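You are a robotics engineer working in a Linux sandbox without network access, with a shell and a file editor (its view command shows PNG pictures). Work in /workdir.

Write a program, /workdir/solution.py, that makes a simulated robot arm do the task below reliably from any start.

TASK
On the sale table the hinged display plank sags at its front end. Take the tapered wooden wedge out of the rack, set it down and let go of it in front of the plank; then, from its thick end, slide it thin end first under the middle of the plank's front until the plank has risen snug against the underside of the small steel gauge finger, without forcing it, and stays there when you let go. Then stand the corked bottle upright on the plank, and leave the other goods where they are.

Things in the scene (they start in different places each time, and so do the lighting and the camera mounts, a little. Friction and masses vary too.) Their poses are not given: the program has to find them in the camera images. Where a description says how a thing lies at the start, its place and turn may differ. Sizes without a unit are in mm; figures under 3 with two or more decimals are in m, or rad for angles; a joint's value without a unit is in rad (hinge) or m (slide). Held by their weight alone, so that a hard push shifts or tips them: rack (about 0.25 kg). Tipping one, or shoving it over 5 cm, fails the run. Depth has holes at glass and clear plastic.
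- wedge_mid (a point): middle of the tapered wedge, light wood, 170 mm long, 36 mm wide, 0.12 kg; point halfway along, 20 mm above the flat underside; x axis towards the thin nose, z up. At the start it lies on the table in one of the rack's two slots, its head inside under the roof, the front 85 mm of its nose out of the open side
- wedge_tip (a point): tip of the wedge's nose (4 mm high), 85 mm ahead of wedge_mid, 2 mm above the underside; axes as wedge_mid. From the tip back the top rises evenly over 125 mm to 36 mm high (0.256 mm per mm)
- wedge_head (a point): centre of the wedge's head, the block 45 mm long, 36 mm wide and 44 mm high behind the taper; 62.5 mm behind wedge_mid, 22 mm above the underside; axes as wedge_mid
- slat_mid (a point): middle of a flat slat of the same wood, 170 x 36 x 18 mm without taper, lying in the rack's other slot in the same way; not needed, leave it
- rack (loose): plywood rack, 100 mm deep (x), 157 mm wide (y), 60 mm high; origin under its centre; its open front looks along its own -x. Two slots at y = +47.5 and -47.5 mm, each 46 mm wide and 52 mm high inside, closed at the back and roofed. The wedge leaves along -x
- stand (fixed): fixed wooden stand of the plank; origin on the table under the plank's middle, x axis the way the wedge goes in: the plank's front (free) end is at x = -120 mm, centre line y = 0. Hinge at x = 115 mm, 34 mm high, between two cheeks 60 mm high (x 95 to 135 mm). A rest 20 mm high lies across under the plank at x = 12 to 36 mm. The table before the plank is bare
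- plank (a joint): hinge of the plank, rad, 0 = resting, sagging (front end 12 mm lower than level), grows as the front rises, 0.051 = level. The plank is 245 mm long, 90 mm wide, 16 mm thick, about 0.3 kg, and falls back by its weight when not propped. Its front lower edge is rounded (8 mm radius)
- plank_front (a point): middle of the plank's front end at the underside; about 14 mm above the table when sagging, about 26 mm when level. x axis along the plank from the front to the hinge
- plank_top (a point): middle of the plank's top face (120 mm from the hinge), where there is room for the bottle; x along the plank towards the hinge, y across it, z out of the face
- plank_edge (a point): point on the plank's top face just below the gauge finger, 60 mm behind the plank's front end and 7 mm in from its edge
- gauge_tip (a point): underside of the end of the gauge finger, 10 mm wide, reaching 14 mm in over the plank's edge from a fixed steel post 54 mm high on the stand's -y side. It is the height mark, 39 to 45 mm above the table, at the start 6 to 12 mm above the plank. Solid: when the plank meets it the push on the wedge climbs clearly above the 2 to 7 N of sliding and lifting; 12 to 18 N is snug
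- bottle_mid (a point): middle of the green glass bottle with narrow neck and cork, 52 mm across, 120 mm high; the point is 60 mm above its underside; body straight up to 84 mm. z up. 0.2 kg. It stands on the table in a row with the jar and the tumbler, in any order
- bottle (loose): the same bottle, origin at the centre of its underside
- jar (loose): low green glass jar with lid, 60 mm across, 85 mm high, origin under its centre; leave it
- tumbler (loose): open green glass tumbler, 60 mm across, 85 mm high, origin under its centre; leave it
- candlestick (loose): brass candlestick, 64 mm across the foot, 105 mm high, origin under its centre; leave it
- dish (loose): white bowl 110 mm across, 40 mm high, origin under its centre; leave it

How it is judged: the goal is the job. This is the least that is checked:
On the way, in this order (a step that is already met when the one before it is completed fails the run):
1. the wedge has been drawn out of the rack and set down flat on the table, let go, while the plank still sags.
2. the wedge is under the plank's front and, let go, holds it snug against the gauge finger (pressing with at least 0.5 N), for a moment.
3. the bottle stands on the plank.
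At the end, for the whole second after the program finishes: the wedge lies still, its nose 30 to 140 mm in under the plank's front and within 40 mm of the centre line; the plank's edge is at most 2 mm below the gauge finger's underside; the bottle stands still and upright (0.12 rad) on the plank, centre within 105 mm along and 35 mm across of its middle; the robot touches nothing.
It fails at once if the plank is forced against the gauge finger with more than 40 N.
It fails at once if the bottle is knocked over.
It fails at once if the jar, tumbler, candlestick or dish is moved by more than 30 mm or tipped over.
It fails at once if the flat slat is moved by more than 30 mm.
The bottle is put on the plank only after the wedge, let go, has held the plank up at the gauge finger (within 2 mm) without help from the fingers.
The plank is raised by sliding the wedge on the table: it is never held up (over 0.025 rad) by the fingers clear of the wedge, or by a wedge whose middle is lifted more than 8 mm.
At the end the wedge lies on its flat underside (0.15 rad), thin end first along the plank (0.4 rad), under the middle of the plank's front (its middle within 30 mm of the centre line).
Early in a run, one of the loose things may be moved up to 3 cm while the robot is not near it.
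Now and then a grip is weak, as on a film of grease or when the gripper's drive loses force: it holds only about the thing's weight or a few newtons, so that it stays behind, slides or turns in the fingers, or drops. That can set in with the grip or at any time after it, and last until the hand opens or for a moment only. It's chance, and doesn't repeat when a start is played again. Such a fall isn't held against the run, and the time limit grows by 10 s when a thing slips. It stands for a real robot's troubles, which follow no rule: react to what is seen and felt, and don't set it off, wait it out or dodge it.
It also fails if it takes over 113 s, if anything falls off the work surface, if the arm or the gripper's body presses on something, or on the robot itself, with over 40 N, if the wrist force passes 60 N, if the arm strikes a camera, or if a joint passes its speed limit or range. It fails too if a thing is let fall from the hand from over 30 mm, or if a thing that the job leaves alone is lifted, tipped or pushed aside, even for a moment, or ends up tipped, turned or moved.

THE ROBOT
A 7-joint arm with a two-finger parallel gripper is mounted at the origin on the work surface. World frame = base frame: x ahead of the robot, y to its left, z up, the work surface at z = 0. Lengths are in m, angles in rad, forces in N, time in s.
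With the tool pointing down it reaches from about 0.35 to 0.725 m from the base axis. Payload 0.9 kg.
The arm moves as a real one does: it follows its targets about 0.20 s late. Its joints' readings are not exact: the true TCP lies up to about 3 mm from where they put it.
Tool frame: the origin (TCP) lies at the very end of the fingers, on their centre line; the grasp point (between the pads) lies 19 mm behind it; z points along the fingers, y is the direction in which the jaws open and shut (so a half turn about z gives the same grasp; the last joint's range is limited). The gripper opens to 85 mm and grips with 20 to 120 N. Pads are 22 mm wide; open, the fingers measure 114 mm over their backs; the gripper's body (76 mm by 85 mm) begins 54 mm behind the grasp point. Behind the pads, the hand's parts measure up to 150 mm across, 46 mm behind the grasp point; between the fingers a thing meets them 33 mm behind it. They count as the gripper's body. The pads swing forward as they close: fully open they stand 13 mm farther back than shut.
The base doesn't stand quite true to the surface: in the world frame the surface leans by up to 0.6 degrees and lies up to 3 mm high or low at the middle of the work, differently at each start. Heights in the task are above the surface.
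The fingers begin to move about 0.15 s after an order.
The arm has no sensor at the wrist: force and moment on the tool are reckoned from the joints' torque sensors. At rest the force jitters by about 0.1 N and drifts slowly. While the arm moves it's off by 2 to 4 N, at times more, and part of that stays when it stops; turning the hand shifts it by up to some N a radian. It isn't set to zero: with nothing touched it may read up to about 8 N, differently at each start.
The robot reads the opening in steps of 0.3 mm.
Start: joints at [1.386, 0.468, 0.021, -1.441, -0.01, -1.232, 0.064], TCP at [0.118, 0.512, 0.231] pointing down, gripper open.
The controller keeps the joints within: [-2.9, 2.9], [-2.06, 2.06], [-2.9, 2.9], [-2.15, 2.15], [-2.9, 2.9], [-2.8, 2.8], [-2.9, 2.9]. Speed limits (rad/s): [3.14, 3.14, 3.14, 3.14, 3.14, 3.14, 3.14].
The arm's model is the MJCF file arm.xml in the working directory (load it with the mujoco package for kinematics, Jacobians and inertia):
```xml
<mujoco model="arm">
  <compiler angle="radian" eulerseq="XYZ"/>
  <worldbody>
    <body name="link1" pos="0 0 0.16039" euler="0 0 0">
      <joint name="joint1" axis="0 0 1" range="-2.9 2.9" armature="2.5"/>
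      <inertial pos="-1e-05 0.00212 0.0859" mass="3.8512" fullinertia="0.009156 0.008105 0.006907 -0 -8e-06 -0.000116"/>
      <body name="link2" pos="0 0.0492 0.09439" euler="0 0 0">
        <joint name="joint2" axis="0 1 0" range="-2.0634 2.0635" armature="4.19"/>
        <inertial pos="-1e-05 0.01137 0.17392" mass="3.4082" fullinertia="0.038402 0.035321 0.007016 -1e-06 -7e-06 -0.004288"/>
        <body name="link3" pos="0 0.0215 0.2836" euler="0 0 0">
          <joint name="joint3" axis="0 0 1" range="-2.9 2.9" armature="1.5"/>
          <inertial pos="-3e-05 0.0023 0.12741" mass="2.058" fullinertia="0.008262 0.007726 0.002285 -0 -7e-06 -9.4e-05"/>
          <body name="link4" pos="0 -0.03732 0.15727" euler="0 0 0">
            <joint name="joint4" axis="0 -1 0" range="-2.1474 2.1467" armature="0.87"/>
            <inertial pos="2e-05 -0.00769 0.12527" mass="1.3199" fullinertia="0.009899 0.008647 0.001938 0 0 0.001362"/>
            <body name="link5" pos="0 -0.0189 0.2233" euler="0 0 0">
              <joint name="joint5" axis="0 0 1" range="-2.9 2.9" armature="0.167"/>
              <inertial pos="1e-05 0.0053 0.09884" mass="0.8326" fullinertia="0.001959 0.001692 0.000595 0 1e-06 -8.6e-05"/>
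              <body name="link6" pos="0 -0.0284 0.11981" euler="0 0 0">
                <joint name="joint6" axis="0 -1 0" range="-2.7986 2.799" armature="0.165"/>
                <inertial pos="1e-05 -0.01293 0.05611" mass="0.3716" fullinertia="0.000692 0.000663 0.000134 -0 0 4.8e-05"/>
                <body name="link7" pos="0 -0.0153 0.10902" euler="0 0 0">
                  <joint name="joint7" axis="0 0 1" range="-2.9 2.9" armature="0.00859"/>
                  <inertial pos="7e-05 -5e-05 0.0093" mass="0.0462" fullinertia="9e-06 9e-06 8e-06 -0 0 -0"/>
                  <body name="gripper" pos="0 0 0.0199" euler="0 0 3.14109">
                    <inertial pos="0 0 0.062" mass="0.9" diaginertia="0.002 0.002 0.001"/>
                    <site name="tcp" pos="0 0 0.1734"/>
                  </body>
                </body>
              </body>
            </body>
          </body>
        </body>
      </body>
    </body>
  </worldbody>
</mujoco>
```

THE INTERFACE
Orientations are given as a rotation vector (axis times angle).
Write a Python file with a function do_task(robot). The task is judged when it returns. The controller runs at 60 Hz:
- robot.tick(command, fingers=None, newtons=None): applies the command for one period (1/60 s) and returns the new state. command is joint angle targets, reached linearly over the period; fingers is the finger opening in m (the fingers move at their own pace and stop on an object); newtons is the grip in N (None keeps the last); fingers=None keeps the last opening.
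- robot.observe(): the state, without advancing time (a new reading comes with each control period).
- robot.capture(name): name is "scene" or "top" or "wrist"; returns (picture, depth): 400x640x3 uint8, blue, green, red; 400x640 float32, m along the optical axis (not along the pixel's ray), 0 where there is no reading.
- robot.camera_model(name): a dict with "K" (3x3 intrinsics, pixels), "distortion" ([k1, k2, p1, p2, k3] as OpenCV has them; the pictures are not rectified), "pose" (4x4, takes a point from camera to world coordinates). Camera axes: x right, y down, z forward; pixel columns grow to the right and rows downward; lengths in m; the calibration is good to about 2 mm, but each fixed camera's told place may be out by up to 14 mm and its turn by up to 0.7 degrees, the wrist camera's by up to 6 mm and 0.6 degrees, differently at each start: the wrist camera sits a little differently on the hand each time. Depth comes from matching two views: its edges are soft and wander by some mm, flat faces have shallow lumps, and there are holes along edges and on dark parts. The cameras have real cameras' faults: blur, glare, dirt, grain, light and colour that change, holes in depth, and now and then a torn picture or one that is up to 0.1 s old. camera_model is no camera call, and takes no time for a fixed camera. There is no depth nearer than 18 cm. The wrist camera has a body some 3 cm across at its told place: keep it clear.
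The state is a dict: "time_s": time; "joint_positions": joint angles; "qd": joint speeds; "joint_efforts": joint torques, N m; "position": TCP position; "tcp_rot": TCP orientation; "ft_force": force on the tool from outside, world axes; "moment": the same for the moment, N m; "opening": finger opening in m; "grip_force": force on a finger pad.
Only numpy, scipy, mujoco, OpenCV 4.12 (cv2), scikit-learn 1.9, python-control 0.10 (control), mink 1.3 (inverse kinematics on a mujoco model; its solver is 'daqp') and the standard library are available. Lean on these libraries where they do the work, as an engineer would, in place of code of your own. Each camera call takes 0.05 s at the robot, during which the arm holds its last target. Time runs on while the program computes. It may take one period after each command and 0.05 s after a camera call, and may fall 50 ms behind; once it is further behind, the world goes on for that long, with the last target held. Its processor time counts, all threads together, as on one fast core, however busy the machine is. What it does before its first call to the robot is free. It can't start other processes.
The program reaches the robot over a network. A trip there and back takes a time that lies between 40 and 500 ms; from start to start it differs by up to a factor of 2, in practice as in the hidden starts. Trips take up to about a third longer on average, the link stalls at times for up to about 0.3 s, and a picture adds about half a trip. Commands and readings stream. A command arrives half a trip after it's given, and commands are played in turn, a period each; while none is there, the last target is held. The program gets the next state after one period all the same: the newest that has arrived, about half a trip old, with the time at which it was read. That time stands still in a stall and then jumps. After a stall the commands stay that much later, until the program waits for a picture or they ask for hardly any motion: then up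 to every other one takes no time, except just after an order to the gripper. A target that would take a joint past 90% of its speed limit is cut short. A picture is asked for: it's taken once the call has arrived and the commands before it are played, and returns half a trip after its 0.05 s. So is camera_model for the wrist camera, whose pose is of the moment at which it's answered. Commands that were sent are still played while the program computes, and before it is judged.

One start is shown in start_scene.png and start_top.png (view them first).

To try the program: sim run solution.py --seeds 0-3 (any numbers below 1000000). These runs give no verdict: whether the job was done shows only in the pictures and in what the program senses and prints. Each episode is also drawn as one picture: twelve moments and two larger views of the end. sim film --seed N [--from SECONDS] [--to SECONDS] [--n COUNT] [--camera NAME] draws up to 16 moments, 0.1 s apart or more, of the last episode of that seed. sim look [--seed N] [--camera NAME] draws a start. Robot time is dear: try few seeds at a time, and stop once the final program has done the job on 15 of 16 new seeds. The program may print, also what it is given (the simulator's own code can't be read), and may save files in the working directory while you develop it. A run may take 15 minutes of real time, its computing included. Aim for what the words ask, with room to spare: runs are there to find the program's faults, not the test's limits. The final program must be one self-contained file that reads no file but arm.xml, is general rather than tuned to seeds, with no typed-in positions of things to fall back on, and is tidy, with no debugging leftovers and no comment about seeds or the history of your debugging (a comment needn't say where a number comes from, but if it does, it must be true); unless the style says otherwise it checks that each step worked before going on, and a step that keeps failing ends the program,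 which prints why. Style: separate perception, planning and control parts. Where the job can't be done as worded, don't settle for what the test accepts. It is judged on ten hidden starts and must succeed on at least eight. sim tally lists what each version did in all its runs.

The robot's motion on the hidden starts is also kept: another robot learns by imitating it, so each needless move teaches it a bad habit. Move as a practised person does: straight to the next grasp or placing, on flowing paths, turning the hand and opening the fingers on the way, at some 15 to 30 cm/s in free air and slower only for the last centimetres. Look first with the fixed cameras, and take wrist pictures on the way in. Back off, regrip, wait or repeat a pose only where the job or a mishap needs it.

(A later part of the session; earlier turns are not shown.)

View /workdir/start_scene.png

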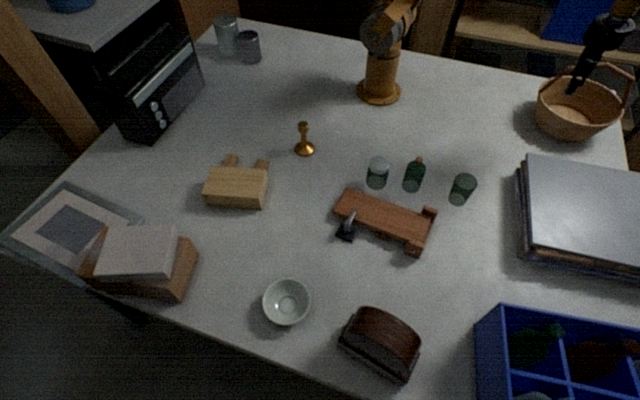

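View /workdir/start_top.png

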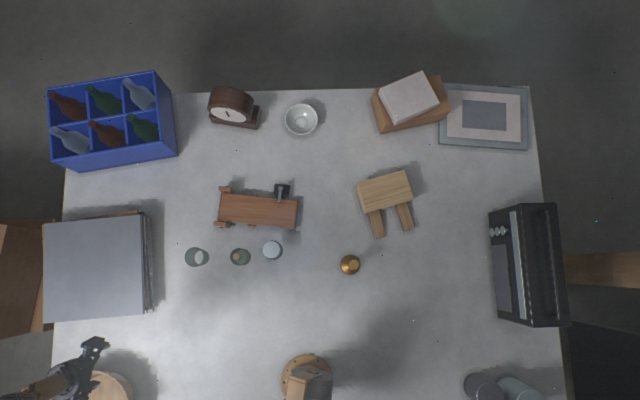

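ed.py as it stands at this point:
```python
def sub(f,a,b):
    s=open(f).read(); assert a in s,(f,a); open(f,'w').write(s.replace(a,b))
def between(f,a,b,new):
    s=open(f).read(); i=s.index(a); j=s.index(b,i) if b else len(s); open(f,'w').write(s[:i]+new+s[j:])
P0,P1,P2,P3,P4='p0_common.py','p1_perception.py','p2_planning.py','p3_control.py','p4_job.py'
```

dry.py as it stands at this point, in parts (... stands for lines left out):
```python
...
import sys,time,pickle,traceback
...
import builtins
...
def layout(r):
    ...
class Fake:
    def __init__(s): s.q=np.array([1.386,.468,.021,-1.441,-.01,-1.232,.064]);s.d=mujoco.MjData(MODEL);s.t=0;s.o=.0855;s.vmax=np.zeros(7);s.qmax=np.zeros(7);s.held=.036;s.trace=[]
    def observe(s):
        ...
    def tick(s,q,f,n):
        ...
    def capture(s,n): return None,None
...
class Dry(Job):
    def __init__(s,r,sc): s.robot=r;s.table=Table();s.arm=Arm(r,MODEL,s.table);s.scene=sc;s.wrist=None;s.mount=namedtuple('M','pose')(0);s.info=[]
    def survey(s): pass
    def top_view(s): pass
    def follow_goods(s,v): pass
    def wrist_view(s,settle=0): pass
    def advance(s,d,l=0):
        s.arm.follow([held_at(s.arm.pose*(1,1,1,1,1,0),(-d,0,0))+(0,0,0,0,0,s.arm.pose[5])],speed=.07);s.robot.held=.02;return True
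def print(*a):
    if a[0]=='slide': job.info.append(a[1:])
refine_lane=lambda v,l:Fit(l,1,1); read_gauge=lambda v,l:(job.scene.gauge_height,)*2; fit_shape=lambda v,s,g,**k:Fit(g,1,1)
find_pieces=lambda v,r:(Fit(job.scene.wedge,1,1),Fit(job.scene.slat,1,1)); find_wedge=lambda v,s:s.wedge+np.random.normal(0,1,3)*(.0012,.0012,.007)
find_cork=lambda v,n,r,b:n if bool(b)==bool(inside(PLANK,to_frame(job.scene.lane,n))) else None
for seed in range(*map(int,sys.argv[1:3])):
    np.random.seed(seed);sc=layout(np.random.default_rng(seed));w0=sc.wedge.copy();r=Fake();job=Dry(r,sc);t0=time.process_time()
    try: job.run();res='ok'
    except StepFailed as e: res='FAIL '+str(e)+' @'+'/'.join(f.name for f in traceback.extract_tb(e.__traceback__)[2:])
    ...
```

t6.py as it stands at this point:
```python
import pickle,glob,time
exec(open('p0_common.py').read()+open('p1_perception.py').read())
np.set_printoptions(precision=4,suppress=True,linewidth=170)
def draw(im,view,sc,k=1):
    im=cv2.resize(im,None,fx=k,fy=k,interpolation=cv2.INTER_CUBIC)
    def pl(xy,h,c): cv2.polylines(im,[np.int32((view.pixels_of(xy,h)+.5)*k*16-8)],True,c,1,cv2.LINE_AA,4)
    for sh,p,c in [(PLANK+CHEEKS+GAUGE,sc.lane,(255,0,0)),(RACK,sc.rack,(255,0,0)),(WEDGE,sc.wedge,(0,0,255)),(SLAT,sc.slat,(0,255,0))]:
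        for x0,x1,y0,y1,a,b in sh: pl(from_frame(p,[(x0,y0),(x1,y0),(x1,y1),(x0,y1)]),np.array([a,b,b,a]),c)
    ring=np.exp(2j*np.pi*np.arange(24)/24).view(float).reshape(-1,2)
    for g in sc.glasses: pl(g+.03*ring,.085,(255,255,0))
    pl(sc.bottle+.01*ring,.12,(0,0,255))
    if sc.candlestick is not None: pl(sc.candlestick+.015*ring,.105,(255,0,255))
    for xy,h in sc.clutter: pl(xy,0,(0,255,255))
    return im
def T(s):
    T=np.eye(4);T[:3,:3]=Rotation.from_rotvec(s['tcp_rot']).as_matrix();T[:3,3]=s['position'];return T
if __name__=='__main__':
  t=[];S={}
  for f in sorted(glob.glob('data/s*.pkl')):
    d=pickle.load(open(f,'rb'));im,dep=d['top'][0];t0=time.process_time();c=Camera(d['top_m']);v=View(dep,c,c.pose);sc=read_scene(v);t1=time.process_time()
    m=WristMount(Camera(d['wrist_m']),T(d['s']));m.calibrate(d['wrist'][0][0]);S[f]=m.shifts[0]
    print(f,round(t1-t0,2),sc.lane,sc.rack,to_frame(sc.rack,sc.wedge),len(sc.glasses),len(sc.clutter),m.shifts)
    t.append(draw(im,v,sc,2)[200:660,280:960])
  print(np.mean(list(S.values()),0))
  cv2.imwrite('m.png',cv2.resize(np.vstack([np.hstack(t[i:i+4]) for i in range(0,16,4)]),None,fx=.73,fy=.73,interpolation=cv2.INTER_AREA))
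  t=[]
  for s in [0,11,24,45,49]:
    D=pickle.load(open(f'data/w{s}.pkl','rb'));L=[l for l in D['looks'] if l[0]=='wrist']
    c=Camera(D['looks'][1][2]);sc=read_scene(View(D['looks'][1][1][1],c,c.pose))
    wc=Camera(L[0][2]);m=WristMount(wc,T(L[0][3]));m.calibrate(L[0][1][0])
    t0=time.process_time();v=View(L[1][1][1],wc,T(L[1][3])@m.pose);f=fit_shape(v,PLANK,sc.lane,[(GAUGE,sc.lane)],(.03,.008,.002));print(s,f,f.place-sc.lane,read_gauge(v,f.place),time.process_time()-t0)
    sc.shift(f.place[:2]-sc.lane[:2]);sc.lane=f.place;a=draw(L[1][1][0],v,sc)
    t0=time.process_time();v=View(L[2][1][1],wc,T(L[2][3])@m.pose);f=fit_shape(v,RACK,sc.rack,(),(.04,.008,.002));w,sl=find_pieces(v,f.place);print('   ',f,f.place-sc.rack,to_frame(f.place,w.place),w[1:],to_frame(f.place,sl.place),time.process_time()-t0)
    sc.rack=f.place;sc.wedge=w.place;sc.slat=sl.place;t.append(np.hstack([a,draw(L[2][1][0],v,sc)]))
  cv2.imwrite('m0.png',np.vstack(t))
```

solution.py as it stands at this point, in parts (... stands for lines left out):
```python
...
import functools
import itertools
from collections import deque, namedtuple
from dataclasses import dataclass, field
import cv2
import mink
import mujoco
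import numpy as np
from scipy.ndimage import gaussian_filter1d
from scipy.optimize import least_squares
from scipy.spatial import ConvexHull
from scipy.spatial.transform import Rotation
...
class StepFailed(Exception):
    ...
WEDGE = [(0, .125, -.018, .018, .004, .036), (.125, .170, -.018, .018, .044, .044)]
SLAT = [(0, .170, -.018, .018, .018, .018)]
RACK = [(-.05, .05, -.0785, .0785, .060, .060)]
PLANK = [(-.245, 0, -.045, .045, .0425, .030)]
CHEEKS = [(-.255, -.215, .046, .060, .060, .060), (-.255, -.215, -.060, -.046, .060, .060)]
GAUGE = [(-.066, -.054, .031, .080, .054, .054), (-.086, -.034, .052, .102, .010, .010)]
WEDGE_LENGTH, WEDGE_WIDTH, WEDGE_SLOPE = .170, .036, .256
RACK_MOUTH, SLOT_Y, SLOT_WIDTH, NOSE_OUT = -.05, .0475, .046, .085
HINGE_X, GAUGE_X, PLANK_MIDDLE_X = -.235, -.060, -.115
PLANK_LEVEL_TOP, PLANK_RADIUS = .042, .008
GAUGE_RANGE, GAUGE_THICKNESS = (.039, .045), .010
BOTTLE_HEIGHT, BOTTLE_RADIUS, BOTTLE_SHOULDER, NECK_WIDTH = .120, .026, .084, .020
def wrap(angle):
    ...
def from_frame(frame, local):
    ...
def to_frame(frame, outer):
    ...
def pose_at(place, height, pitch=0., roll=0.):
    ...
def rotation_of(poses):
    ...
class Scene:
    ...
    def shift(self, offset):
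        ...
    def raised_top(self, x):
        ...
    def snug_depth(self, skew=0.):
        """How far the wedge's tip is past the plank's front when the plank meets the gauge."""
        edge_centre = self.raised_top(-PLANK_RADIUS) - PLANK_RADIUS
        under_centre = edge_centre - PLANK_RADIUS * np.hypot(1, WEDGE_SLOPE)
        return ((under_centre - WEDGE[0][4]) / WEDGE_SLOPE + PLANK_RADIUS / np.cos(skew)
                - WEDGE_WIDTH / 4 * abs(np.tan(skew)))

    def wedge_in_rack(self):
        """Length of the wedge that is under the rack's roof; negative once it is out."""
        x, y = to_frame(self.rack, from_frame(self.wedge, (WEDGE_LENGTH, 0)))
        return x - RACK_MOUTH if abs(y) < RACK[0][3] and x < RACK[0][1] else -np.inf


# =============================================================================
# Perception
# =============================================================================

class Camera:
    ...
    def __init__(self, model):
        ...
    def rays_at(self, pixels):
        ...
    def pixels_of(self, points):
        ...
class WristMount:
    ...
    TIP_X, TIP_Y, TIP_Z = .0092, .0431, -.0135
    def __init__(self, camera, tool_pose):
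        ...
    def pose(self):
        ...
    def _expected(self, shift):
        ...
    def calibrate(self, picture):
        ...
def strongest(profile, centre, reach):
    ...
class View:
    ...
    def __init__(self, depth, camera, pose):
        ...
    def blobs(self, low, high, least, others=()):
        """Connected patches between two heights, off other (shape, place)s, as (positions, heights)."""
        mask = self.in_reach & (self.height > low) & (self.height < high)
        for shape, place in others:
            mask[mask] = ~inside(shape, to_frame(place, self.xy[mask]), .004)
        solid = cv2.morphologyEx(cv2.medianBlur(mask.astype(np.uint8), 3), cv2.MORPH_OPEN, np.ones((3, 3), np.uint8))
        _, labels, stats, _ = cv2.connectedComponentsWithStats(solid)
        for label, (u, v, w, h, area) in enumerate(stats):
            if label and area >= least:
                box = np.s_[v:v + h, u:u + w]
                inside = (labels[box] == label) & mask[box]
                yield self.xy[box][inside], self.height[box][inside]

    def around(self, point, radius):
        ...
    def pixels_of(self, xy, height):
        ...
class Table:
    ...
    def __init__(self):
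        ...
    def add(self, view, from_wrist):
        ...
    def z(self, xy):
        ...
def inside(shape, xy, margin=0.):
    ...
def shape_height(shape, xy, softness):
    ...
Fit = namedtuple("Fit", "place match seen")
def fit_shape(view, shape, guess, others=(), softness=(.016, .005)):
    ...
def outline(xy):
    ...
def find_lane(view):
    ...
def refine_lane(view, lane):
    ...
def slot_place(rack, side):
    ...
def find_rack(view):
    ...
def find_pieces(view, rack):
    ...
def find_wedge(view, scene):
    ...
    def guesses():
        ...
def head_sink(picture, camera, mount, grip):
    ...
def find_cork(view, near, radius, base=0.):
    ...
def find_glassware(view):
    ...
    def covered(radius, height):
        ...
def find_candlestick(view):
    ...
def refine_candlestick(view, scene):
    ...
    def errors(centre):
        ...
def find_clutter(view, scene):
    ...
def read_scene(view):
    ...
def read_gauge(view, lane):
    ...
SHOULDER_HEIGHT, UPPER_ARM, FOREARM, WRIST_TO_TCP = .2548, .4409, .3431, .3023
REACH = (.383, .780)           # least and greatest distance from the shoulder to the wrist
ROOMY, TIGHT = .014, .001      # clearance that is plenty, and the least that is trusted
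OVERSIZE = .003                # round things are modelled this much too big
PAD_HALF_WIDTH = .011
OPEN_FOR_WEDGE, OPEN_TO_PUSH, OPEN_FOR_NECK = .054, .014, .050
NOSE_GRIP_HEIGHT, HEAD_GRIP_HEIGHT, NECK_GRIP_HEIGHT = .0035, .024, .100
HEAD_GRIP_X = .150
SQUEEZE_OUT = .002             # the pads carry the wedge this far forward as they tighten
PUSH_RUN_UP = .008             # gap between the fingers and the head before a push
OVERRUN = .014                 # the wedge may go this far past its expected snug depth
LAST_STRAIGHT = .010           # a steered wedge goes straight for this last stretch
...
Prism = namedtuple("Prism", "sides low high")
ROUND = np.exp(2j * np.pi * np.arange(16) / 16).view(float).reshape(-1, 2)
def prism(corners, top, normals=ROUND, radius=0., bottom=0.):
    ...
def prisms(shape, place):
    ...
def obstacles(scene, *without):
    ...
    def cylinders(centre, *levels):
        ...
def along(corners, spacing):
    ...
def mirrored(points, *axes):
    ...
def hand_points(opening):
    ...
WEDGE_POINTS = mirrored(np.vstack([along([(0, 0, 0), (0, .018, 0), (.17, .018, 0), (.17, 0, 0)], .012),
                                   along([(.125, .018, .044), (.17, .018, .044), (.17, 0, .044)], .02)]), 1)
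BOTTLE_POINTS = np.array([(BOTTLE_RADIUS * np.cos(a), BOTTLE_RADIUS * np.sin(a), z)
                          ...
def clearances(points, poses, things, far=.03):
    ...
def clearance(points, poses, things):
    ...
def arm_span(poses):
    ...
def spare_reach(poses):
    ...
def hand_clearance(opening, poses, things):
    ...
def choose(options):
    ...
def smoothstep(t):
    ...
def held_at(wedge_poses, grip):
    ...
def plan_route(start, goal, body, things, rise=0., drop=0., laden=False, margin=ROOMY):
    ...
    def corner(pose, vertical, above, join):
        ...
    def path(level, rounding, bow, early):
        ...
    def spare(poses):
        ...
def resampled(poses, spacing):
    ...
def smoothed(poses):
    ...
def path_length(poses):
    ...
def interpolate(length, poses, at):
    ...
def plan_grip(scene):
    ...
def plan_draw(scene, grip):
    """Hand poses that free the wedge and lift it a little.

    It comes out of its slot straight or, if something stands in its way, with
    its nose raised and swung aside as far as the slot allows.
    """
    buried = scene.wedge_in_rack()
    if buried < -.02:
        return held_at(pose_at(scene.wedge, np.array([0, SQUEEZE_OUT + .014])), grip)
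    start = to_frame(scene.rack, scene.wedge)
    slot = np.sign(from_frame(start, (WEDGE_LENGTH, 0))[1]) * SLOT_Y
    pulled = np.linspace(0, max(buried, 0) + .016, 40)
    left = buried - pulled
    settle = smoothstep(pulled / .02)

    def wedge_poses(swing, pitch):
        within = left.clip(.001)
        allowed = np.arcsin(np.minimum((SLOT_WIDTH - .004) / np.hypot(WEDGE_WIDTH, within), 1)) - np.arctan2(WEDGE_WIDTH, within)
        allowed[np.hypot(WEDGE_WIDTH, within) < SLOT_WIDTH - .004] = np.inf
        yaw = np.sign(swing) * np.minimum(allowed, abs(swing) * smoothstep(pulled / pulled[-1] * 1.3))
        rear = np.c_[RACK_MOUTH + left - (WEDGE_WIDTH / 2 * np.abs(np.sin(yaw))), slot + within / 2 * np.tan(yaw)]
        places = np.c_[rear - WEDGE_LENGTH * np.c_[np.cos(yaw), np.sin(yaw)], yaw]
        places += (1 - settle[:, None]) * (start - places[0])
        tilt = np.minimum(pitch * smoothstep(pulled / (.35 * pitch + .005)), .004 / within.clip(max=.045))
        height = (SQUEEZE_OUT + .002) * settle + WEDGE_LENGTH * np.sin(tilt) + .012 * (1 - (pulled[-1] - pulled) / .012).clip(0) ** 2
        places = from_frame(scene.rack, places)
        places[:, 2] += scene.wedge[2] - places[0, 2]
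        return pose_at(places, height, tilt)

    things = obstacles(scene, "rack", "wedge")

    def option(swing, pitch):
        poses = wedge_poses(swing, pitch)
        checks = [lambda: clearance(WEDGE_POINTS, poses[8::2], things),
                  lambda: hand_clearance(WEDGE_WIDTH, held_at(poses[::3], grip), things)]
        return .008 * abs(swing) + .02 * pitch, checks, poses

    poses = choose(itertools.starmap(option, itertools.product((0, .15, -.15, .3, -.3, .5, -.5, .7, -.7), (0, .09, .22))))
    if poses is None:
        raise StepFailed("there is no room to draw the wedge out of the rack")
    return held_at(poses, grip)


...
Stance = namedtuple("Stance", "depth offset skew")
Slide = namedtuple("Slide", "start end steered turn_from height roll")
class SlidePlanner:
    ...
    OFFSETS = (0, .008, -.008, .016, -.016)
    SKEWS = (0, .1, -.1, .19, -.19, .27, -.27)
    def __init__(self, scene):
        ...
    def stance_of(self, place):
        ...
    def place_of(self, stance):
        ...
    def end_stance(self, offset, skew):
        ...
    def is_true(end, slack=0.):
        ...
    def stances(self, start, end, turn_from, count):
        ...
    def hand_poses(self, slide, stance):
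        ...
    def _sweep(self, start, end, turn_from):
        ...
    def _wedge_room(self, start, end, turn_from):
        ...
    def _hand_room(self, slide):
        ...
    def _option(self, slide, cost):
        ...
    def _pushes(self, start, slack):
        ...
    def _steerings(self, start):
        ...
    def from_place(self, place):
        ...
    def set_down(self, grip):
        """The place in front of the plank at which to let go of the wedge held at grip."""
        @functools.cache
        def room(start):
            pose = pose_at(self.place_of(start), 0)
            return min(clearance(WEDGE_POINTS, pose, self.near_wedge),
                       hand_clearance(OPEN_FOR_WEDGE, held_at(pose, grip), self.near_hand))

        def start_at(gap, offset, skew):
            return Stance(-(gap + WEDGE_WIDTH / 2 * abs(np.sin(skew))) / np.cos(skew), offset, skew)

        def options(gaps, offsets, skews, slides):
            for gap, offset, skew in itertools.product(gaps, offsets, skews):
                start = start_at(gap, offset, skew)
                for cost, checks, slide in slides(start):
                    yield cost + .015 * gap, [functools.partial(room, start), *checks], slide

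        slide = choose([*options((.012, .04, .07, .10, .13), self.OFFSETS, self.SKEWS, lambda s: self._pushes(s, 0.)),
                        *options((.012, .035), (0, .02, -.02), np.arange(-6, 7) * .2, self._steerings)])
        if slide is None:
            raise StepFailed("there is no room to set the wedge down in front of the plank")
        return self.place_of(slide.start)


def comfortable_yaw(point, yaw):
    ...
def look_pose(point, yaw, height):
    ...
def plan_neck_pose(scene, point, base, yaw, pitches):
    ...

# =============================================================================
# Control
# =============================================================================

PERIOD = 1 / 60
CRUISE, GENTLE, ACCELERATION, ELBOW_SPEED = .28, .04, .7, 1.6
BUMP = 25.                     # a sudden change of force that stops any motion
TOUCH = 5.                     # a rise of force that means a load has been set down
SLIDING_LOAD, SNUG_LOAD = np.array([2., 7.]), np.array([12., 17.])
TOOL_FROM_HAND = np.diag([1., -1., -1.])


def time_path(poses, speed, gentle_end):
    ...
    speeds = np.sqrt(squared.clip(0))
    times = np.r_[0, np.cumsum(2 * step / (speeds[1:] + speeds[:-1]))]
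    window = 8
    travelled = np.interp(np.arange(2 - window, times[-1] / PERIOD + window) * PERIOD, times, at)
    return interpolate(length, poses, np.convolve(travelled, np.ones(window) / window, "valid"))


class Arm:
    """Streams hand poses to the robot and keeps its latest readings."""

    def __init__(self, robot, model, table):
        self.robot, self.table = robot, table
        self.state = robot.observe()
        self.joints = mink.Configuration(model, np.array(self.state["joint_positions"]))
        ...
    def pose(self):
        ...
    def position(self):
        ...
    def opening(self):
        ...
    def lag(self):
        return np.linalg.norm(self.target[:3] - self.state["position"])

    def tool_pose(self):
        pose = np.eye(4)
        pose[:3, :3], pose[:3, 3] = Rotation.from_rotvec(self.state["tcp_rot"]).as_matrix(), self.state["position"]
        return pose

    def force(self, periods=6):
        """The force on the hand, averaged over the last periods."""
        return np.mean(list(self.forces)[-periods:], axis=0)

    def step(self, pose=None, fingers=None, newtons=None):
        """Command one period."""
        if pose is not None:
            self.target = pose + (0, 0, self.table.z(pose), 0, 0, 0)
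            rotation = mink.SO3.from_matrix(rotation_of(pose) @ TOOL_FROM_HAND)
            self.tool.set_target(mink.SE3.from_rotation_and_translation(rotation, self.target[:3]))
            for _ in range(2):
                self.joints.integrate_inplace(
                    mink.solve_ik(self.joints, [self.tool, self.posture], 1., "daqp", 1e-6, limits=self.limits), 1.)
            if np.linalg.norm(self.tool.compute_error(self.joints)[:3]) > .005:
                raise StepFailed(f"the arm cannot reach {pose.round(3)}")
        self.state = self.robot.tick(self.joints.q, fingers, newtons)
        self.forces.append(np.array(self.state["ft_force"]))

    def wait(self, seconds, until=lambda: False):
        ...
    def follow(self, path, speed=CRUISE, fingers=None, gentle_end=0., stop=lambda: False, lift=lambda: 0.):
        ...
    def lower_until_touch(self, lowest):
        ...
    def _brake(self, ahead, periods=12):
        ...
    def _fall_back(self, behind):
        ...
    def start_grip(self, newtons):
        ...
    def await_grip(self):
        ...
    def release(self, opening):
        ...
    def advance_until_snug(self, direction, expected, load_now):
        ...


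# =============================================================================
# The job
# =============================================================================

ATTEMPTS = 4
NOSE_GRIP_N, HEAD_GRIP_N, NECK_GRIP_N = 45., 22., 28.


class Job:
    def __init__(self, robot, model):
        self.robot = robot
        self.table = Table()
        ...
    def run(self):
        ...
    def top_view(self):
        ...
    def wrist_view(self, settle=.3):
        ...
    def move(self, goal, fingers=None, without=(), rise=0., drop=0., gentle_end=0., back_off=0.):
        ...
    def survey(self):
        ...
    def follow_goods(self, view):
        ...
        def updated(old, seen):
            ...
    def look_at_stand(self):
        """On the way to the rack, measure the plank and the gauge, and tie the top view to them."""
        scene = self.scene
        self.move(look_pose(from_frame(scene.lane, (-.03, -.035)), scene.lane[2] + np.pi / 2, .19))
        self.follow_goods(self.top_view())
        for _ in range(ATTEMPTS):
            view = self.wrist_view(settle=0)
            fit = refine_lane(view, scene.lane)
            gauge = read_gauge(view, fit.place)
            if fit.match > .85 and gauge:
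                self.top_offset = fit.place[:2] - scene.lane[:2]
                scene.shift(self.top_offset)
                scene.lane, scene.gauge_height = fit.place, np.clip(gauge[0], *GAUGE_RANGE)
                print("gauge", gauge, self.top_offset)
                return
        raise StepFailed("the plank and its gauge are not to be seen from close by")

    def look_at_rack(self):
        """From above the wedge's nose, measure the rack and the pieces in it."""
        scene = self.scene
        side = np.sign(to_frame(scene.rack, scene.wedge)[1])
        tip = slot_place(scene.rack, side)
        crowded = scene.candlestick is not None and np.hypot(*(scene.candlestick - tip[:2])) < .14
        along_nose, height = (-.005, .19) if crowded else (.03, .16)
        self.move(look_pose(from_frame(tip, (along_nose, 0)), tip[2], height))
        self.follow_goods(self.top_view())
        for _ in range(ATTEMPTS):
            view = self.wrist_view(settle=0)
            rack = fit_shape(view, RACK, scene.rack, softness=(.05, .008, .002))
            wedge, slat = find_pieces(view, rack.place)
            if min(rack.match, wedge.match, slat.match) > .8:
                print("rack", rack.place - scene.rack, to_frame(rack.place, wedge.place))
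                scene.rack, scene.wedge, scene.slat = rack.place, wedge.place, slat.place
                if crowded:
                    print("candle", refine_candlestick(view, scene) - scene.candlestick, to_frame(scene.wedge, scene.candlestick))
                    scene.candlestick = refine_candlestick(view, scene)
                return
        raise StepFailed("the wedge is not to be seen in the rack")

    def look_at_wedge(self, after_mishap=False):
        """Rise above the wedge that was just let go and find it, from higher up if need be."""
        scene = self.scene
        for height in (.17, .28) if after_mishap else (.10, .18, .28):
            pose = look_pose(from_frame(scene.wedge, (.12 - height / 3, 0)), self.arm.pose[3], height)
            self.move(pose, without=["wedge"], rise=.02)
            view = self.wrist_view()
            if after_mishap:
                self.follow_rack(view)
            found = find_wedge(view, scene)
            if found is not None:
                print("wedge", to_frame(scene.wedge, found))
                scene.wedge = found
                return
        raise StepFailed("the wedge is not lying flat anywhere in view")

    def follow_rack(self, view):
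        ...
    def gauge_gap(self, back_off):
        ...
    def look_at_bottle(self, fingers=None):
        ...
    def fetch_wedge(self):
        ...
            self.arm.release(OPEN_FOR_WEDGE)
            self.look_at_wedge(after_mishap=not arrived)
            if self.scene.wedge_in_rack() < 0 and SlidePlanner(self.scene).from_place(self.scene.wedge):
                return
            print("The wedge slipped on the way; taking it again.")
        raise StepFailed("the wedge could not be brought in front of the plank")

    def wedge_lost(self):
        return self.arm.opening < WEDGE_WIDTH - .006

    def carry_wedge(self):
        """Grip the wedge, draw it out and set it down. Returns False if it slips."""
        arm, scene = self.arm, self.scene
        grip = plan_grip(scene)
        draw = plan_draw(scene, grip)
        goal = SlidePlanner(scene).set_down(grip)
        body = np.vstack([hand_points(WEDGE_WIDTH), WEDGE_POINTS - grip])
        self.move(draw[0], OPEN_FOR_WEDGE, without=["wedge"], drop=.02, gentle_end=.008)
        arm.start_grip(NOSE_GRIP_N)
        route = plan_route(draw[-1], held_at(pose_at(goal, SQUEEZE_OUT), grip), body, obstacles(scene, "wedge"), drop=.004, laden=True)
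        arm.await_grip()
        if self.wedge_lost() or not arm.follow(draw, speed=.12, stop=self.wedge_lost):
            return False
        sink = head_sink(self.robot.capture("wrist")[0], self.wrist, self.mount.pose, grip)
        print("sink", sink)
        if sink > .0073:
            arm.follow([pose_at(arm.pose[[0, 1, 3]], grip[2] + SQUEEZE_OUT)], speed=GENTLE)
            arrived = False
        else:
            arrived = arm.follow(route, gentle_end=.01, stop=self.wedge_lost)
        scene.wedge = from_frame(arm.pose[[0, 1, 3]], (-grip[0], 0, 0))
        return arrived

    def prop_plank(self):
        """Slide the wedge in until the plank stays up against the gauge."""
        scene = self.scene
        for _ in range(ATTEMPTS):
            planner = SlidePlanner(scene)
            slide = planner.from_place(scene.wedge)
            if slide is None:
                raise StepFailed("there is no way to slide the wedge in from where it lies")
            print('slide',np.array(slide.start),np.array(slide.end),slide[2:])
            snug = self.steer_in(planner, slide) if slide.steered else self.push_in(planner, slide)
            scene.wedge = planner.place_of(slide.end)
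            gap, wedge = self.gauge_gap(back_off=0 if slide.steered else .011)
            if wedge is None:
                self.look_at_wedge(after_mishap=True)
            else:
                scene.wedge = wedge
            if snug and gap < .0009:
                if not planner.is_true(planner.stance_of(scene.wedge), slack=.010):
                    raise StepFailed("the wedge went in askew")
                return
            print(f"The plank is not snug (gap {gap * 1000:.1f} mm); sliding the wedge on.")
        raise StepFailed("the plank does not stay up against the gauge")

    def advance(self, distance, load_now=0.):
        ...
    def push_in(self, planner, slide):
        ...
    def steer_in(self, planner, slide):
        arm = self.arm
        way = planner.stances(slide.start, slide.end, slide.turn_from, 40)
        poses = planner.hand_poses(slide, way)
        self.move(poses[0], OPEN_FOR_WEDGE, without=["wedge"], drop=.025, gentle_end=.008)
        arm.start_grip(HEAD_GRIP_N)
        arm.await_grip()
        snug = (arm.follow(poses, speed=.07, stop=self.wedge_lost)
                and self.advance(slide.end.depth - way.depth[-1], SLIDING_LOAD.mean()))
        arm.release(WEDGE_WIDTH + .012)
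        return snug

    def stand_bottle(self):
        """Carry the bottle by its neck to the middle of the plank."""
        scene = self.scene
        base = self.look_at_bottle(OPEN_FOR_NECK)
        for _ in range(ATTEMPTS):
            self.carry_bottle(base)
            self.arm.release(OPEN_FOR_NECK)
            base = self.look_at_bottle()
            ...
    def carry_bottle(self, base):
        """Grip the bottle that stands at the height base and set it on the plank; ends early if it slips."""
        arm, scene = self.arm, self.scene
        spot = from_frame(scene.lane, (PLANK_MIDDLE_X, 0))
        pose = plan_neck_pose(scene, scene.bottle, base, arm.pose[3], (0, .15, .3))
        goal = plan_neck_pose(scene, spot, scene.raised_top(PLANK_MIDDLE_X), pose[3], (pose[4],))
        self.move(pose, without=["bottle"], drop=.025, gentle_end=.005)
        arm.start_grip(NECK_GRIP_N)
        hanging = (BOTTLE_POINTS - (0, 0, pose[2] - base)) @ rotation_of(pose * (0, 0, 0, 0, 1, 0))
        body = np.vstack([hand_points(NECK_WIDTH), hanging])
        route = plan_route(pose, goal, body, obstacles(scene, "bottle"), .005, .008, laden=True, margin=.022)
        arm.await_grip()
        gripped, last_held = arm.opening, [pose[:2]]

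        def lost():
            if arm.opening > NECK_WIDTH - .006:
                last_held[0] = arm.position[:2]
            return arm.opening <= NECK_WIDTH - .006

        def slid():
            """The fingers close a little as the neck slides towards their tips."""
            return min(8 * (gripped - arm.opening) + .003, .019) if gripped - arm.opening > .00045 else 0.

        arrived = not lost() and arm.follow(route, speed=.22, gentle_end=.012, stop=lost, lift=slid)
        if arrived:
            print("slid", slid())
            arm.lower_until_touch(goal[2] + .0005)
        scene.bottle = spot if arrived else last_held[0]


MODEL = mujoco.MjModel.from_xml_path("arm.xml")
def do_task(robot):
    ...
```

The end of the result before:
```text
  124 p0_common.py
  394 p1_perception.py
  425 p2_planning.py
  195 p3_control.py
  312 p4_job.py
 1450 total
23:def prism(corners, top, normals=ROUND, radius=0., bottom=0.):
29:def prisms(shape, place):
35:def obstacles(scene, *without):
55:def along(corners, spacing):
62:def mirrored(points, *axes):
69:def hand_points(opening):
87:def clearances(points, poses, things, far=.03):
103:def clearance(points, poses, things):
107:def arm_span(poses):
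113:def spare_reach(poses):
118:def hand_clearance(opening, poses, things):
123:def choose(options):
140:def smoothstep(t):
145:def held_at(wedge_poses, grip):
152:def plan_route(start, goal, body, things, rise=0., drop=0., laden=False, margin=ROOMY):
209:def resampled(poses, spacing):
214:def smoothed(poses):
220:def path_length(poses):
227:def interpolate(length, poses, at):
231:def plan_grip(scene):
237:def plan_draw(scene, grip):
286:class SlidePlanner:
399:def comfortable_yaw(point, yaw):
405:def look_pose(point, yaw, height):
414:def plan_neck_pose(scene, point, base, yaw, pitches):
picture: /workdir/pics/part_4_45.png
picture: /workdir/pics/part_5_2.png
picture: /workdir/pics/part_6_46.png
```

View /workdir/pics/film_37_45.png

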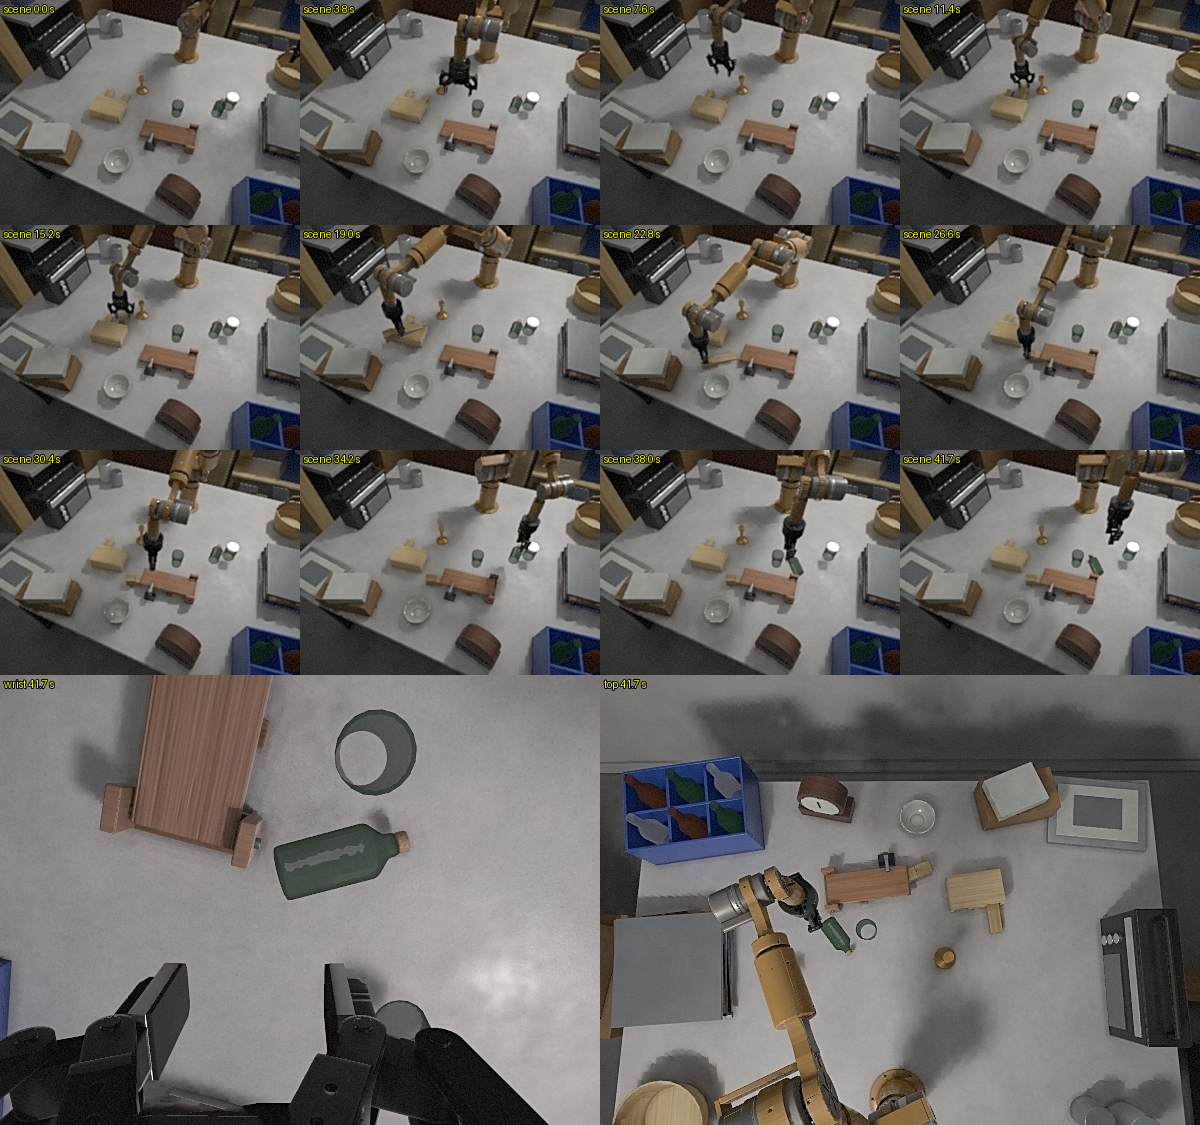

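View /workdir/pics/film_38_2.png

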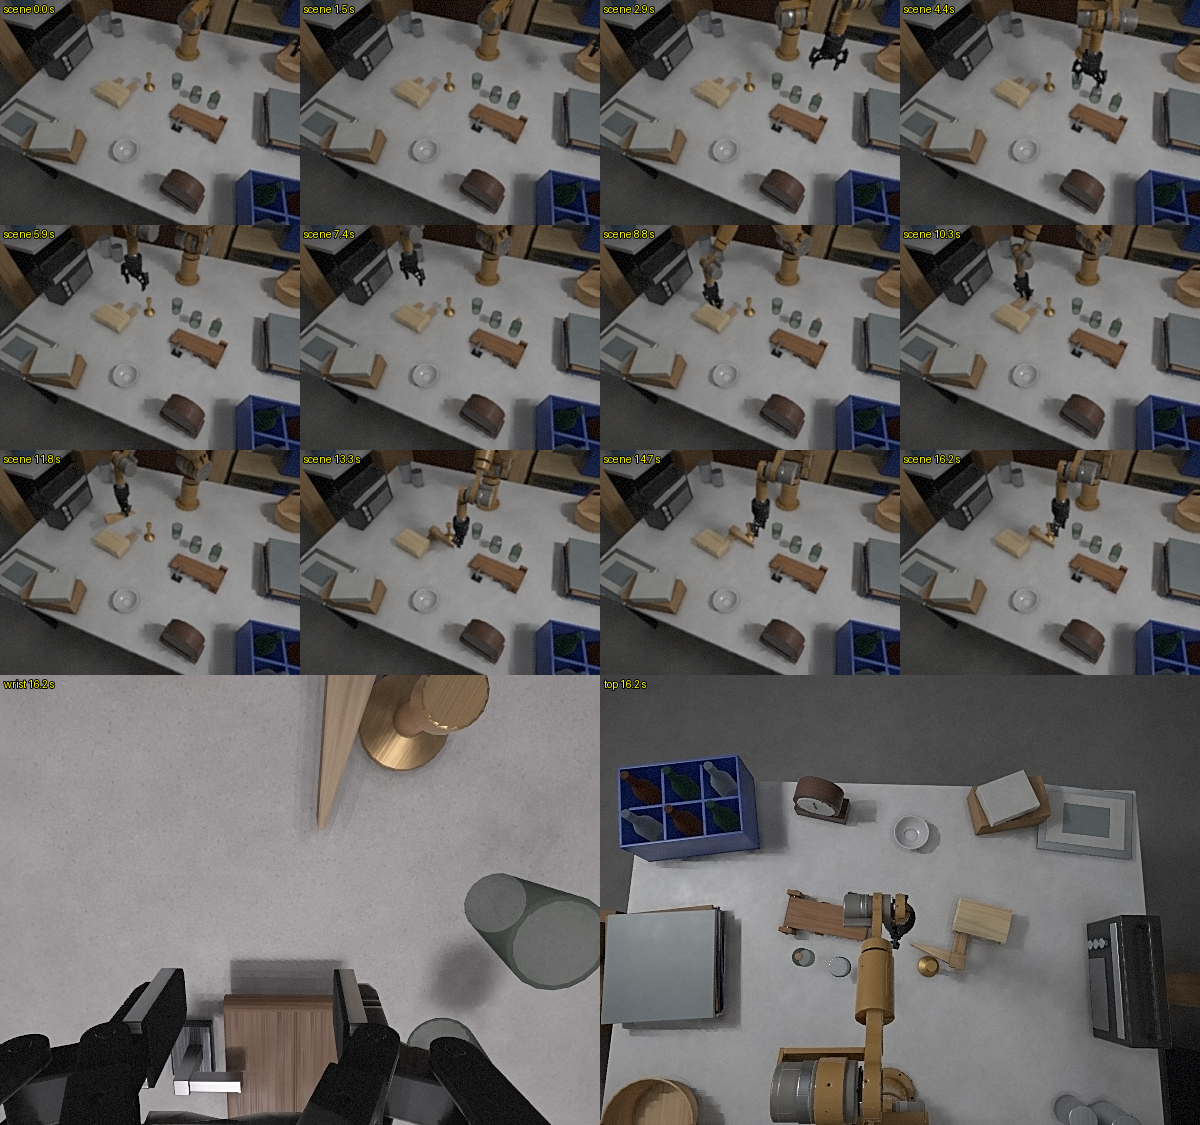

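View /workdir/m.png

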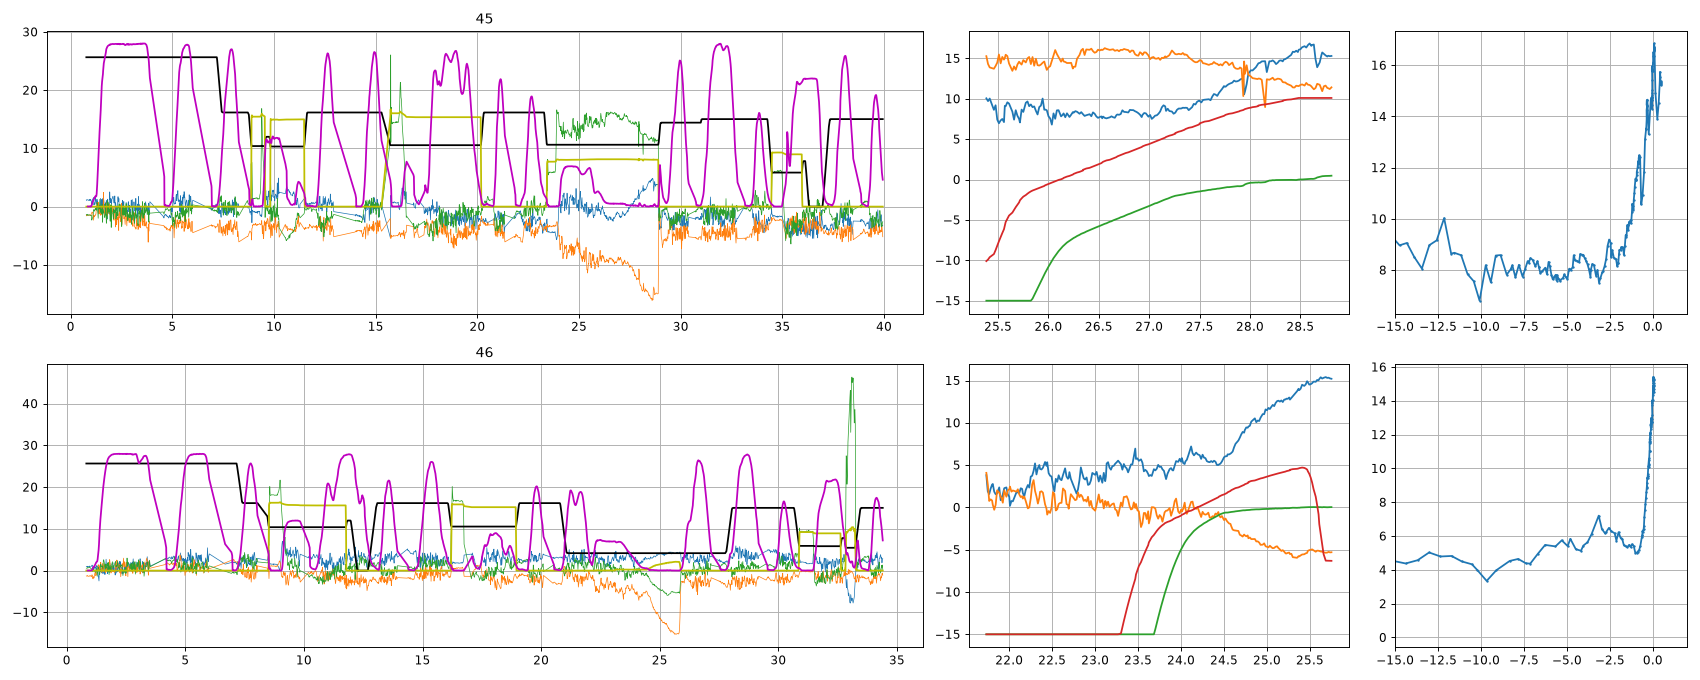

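```bash
cd /workdir; python - <<'E'
from ed import *
sub(P1,"""                inside = (labels[box] == label) & mask[box]
                yield self.xy[box][inside], self.height[box][inside]""","""                patch = (labels[box] == label) & mask[box]
                yield self.xy[box][patch], self.height[box][patch]""")
between(P0,"    def wedge_in_rack","\n\n\n",'''    def wedge_in_rack(self):
        """Length of the wedge that is under the rack's roof; negative once it is out."""
        corners = from_frame(self.wedge, [(WEDGE_LENGTH, WEDGE_WIDTH / 2), (WEDGE_LENGTH, -WEDGE_WIDTH / 2)])
        x, y = to_frame(self.rack, corners).T
        return x.max() - RACK_MOUTH if np.abs(y).max() < RACK[0][3] and x.max() < RACK[0][1] else -np.inf''')
sub(P2,"if buried < -.02:","if buried < -.002:")
sub(P3,"BUMP = 25. ","BUMP = 32. ")
sub(P3,"""            if np.linalg.norm(self.tool.compute_error(self.joints)[:3]) > .005:""","""            if np.any(np.abs(self.tool.compute_error(self.joints)) > np.repeat((.005, .05), 3)):""")
sub(P3,"    def force(self",'''    def measured_place(self):
        tool = self.tool_pose()
        return np.r_[tool[:2, 3], np.arctan2(tool[1, 0], tool[0, 0])]

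    def force(self''')
sub(P3,"class Arm:","class Arm:")
open(P3,'a').write('''class Grasp:
    """Watches the fingers' opening while they should be holding a thing of a given width."""

    def __init__(self, arm, width):
        self.arm, self.width = arm, width
        self.gripped = arm.opening
        self.last_held = arm.measured_place()

    def lost(self):
        if self.arm.opening < self.width - .006:
            return True
        self.last_held = self.arm.measured_place()
        return False

    def neck_slide(self):
        """A generous guess at how far the bottle has slid: the fingers close a little as it nears their tips."""
        closed = self.gripped - self.arm.opening
        return min(9 * closed + .003, .019) if closed > .00045 else 0.


''')
sub(P4,"= 45., 22., 28.","= 42., 22., 21.")
between(P4,"    def wedge_lost(self):","    def carry_wedge","")
between(P4,"        arm.await_grip()\n        if self.wedge_lost()","    def prop_plank",'''        arm.await_grip()
        grasp = Grasp(arm, WEDGE_WIDTH)
        if grasp.lost() or not arm.follow(draw, speed=.12, stop=grasp.lost):
            return False
        sink = head_sink(self.robot.capture("wrist")[0], self.wrist, self.mount.pose, grip)
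        print("sink", sink)
        if sink > .0073:
            scene.wedge = from_frame(arm.pose[[0, 1, 3]], (-grip[0], 0, 0))
            arm.follow([pose_at(arm.pose[[0, 1, 3]], grip[2] + SQUEEZE_OUT)], speed=GENTLE)
            return False
        arrived = arm.follow(route, gentle_end=.01, stop=grasp.lost)
        scene.wedge = goal if arrived else from_frame(grasp.last_held, (-grip[0], 0, 0))
        return arrived

''')
sub(P4,"stop=self.wedge_lost)","stop=Grasp(arm, WEDGE_WIDTH).lost)")
between(P4,"        gripped, last_held =","MODEL = ",'''        grasp = Grasp(arm, NECK_WIDTH)
        if not grasp.lost() and arm.follow(route, speed=.22, gentle_end=.012, stop=grasp.lost, lift=grasp.neck_slide):
            print("slid", grasp.neck_slide())
            arm.lower_until_touch(goal[2] + .0005)
            scene.bottle = spot
        else:
            scene.bottle = grasp.last_held[:2]


''')
sub(P4,'''            if slide is None:
                raise StepFailed("there is no way to slide the wedge in from where it lies")
''','''            if slide is None and planner.stance_of(scene.wedge).depth < .03:
                self.fetch_wedge()
                continue
            if slide is None:
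                raise StepFailed("there is no way to slide the wedge on from where it lies")
''')
between(P4,"    def look_at_rack","    def look_at_wedge",'''    def look_at_rack(self):
        """From above the wedge's nose, measure the rack, the pieces in it and a candlestick close by."""
        scene = self.scene
        side = np.sign(to_frame(scene.rack, scene.wedge)[1])
        for _ in range(ATTEMPTS):
            tip = slot_place(scene.rack, side)
            crowded = scene.candlestick is not None and np.hypot(*(scene.candlestick - tip[:2])) < .14
            along_nose, height = (-.005, .19) if crowded else (.03, .16)
            self.move(look_pose(from_frame(tip, (along_nose, 0)), tip[2], height))
            self.follow_goods(self.top_view())
            view = self.wrist_view(settle=0)
            rack = fit_shape(view, RACK, scene.rack, softness=(.05, .008, .002))
            wedge, slat = find_pieces(view, rack.place)
            print("rack", rack.place - scene.rack, to_frame(rack.place, wedge.place), rack[1:], wedge[1:], slat[1:])
            if min(rack.match, wedge.match, slat.match) > .8 and rack.seen > 3000:
                scene.rack, scene.wedge, scene.slat = rack.place, wedge.place, slat.place
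                if crowded:
                    print("candle", refine_candlestick(view, scene) - scene.candlestick, to_frame(scene.wedge, scene.candlestick))
                    scene.candlestick = refine_candlestick(view, scene)
                return
            if rack.match > .8:
                scene.rack = rack.place
        raise StepFailed("the wedge is not to be seen in the rack")

''')
sub(P4,'''        self.follow_goods(self.top_view())
        for _ in range(ATTEMPTS):
            view = self.wrist_view(settle=0)
            fit = refine_lane''','''        self.follow_goods(self.top_view())
        for _ in range(ATTEMPTS):
            view = self.wrist_view(settle=0)
            fit = refine_lane''')
sub('dry.py',"fit_shape=lambda v,s,g,**k:Fit(g,1,1)","fit_shape=lambda v,s,g,**k:Fit(g,1,9999)")
E
cat > t11.py <<'E'
import glob,pickle
exec(open('t6.py').read().split("if __name__")[0])
for f in sorted(glob.glob('data/r*.pkl')):
    D=pickle.load(open(f,'rb'));c=Camera(D['models']['top']);o=[];s0=None
    for n,(im,dep),st,i,stage in D['pics']:
        if n=='top':
            v=View(dep,c,c.pose);b,g=find_glassware(v);k=find_candlestick(v);r=find_rack(v)
            if s0 is None: s0=(b,g,k,r);continue
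            d=lambda a,b:'-' if a is None or b is None else int(1e3*np.hypot(*(a-b)[:2]))
            o.append((round(st['time_s'],1),'b',d(b,s0[0]),'g',[min(d(x,y) for y in s0[1]) for x in g],'c',d(k,s0[2]),'r',d(r,s0[3])))
    import mujoco;m=mujoco.MjModel.from_xml_path('arm.xml');dd=mujoco.MjData(m);lag=[]
    for n,_,st,i,stage in D['pics']:
        if n=='wrist' and i: dd.qpos[:]=D['log'][i-1][0];mujoco.mj_kinematics(m,dd);lag.append(round(1e3*float(np.linalg.norm(dd.site_xpos[0]-st['position'])),1))
    print(f,o,lag,len(D['shifts']),np.ptp(D['shifts'],axis=0).round(4))
# rack fit basin
D=pickle.load(open('data/r45.pkl','rb'));wc=Camera(D['models']['wrist']);p=[p for p in D['pics'] if p[0]=='wrist' and 'rack' in p[4]][0]
v=View(p[1][1],wc,T(p[2])@D['mount']);r=D['scene']['rack']
for a in range(8): f=fit_shape(v,RACK,r+(.034*np.cos(a*.785),.034*np.sin(a*.785),.1*(-1)**a),softness=(.05,.008,.002));print(f.place-r,f[1:])
E
python t11.py
```

```text
data/r0.pkl [(3.5, 'b', '-', 'g', [], 'c', 2, 'r', 0), (6.3, 'b', 17, 'g', [0, 0], 'c', '-', 'r', '-')] [0.6, 0.8, 2.6, 1.1, 0.2, 0.6, 0.2, 1.6, 0.3] 3 [0.0003 0.0002 0.0003]
data/r1.pkl [(4.2, 'b', 25, 'g', [0, 282], 'c', 0, 'r', 0), (7.4, 'b', 25, 'g', [1, 0], 'c', 1, 'r', '-')] [0.3, 0.2, 2.1, 0.8, 0.4, 0.4, 0.5] 3 [0.     0.     0.0004]
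data/r100.pkl [(4.1, 'b', '-', 'g', [1], 'c', 0, 'r', 0), (6.8, 'b', 21, 'g', [0, 1], 'c', 1, 'r', '-')] [0.3, 0.4, 2.8, 1.1, 0.2, 0.5, 0.7] 2 [0.     0.     0.0002]
data/r101.pkl [(4.4, 'b', 23, 'g', [1], 'c', 2, 'r', 0), (6.7, 'b', 23, 'g', [1, 1], 'c', '-', 'r', '-')] [0.5, 1.4, 2.4, 0.9, 1.1, 0.6, 1.6] 3 [0.0001 0.     0.0002]
data/r11.pkl [(4.0, 'b', 0, 'g', [2], 'c', 1, 'r', 1), (5.7, 'b', 26, 'g', [0, 0], 'c', '-', 'r', '-')] [0.4, 1.1, 2.4, 1.4, 0.3, 0.8, 0.8] 2 [0.     0.0001 0.0002]
data/r15.pkl [(3.9, 'b', 0, 'g', [1], 'c', 1, 'r', 0), (5.9, 'b', 25, 'g', [0, 1], 'c', '-', 'r', '-')] [0.6, 0.8, 3.2, 1.3, 0.7, 0.5, 0.8] 3 [0.     0.     0.0001]
data/r2.pkl [(3.8, 'b', '-', 'g', [0], 'c', 1, 'r', 1), (6.6, 'b', 18, 'g', [3, 0], 'c', 3, 'r', '-')] [0.4, 0.4, 2.6, 0.9] 2 [0.     0.     0.0004]
data/r24.pkl [(3.3, 'b', 29, 'g', [1, 106], 'c', 3, 'r', 2), (6.0, 'b', 29, 'g', [0, 2, 868], 'c', 5, 'r', '-')] [0.7, 0.7, 3.4, 1.1, 1.1, 0.7, 0.8] 2 [0.     0.     0.0004]
data/r3.pkl [(3.5, 'b', '-', 'g', [0, 3, 134], 'c', 3, 'r', 0), (6.2, 'b', 22, 'g', [1, 0], 'c', 1, 'r', '-')] [0.7, 0.8, 2.8, 1.0, 1.0, 0.6, 0.8] 2 [0.     0.     0.0003]
data/r34.pkl [(4.1, 'b', '-', 'g', [0, 2], 'c', 1, 'r', 2), (6.3, 'b', 20, 'g', [1, 0], 'c', '-', 'r', '-')] [0.2, 0.4, 1.9, 0.7, 2.1, 0.4, 0.4, 0.8] 3 [0.0001 0.     0.0002]
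data/r45.pkl [(4.2, 'b', 25, 'g', [1], 'c', 0, 'r', 1), (6.3, 'b', 25, 'g', [1, 0], 'c', '-', 'r', '-')] [0.6, 1.1, 4.0, 1.8, 3.5, 1.3, 0.6, 0.3, 1.6, 0.7] 3 [0.0001 0.     0.0002]
data/r46.pkl [(3.8, 'b', 0, 'g', [1], 'c', 1, 'r', 0), (6.3, 'b', 19, 'g', [3, 1, 727], 'c', 2, 'r', '-')] [0.6, 0.5, 2.5, 0.8, 4.5, 0.9, 0.6, 0.4, 1.0] 2 [0.0001 0.0001 0.0003]
data/r49.pkl [(3.6, 'b', '-', 'g', [4, 100], 'c', 1, 'r', 2), (6.8, 'b', 22, 'g', [0, 2], 'c', 0, 'r', '-')] [0.4, 0.4, 2.5, 1.0, 0.5, 0.6, 0.8] 2 [0.     0.0001 0.0002]
[ 0.0033  0.0015 -0.0403] (np.float64(1.0), np.int64(12900))
[ 0.0033  0.0012 -0.042 ] (np.float64(1.0), np.int64(13039))
[ 0.0034  0.001  -0.0434] (np.float64(1.0), np.int64(12928))
[ 0.0033  0.0018 -0.0415] (np.float64(1.0), np.int64(12977))
[ 0.0033  0.0017 -0.042 ] (np.float64(1.0), np.int64(12957))
[ 0.0033  0.0018 -0.0434] (np.float64(1.0), np.int64(12840))
[ 0.0034  0.0018 -0.0429] (np.float64(1.0), np.int64(13073))
[ 0.0033  0.0017 -0.0409] (np.float64(1.0), np.int64(12838))
```

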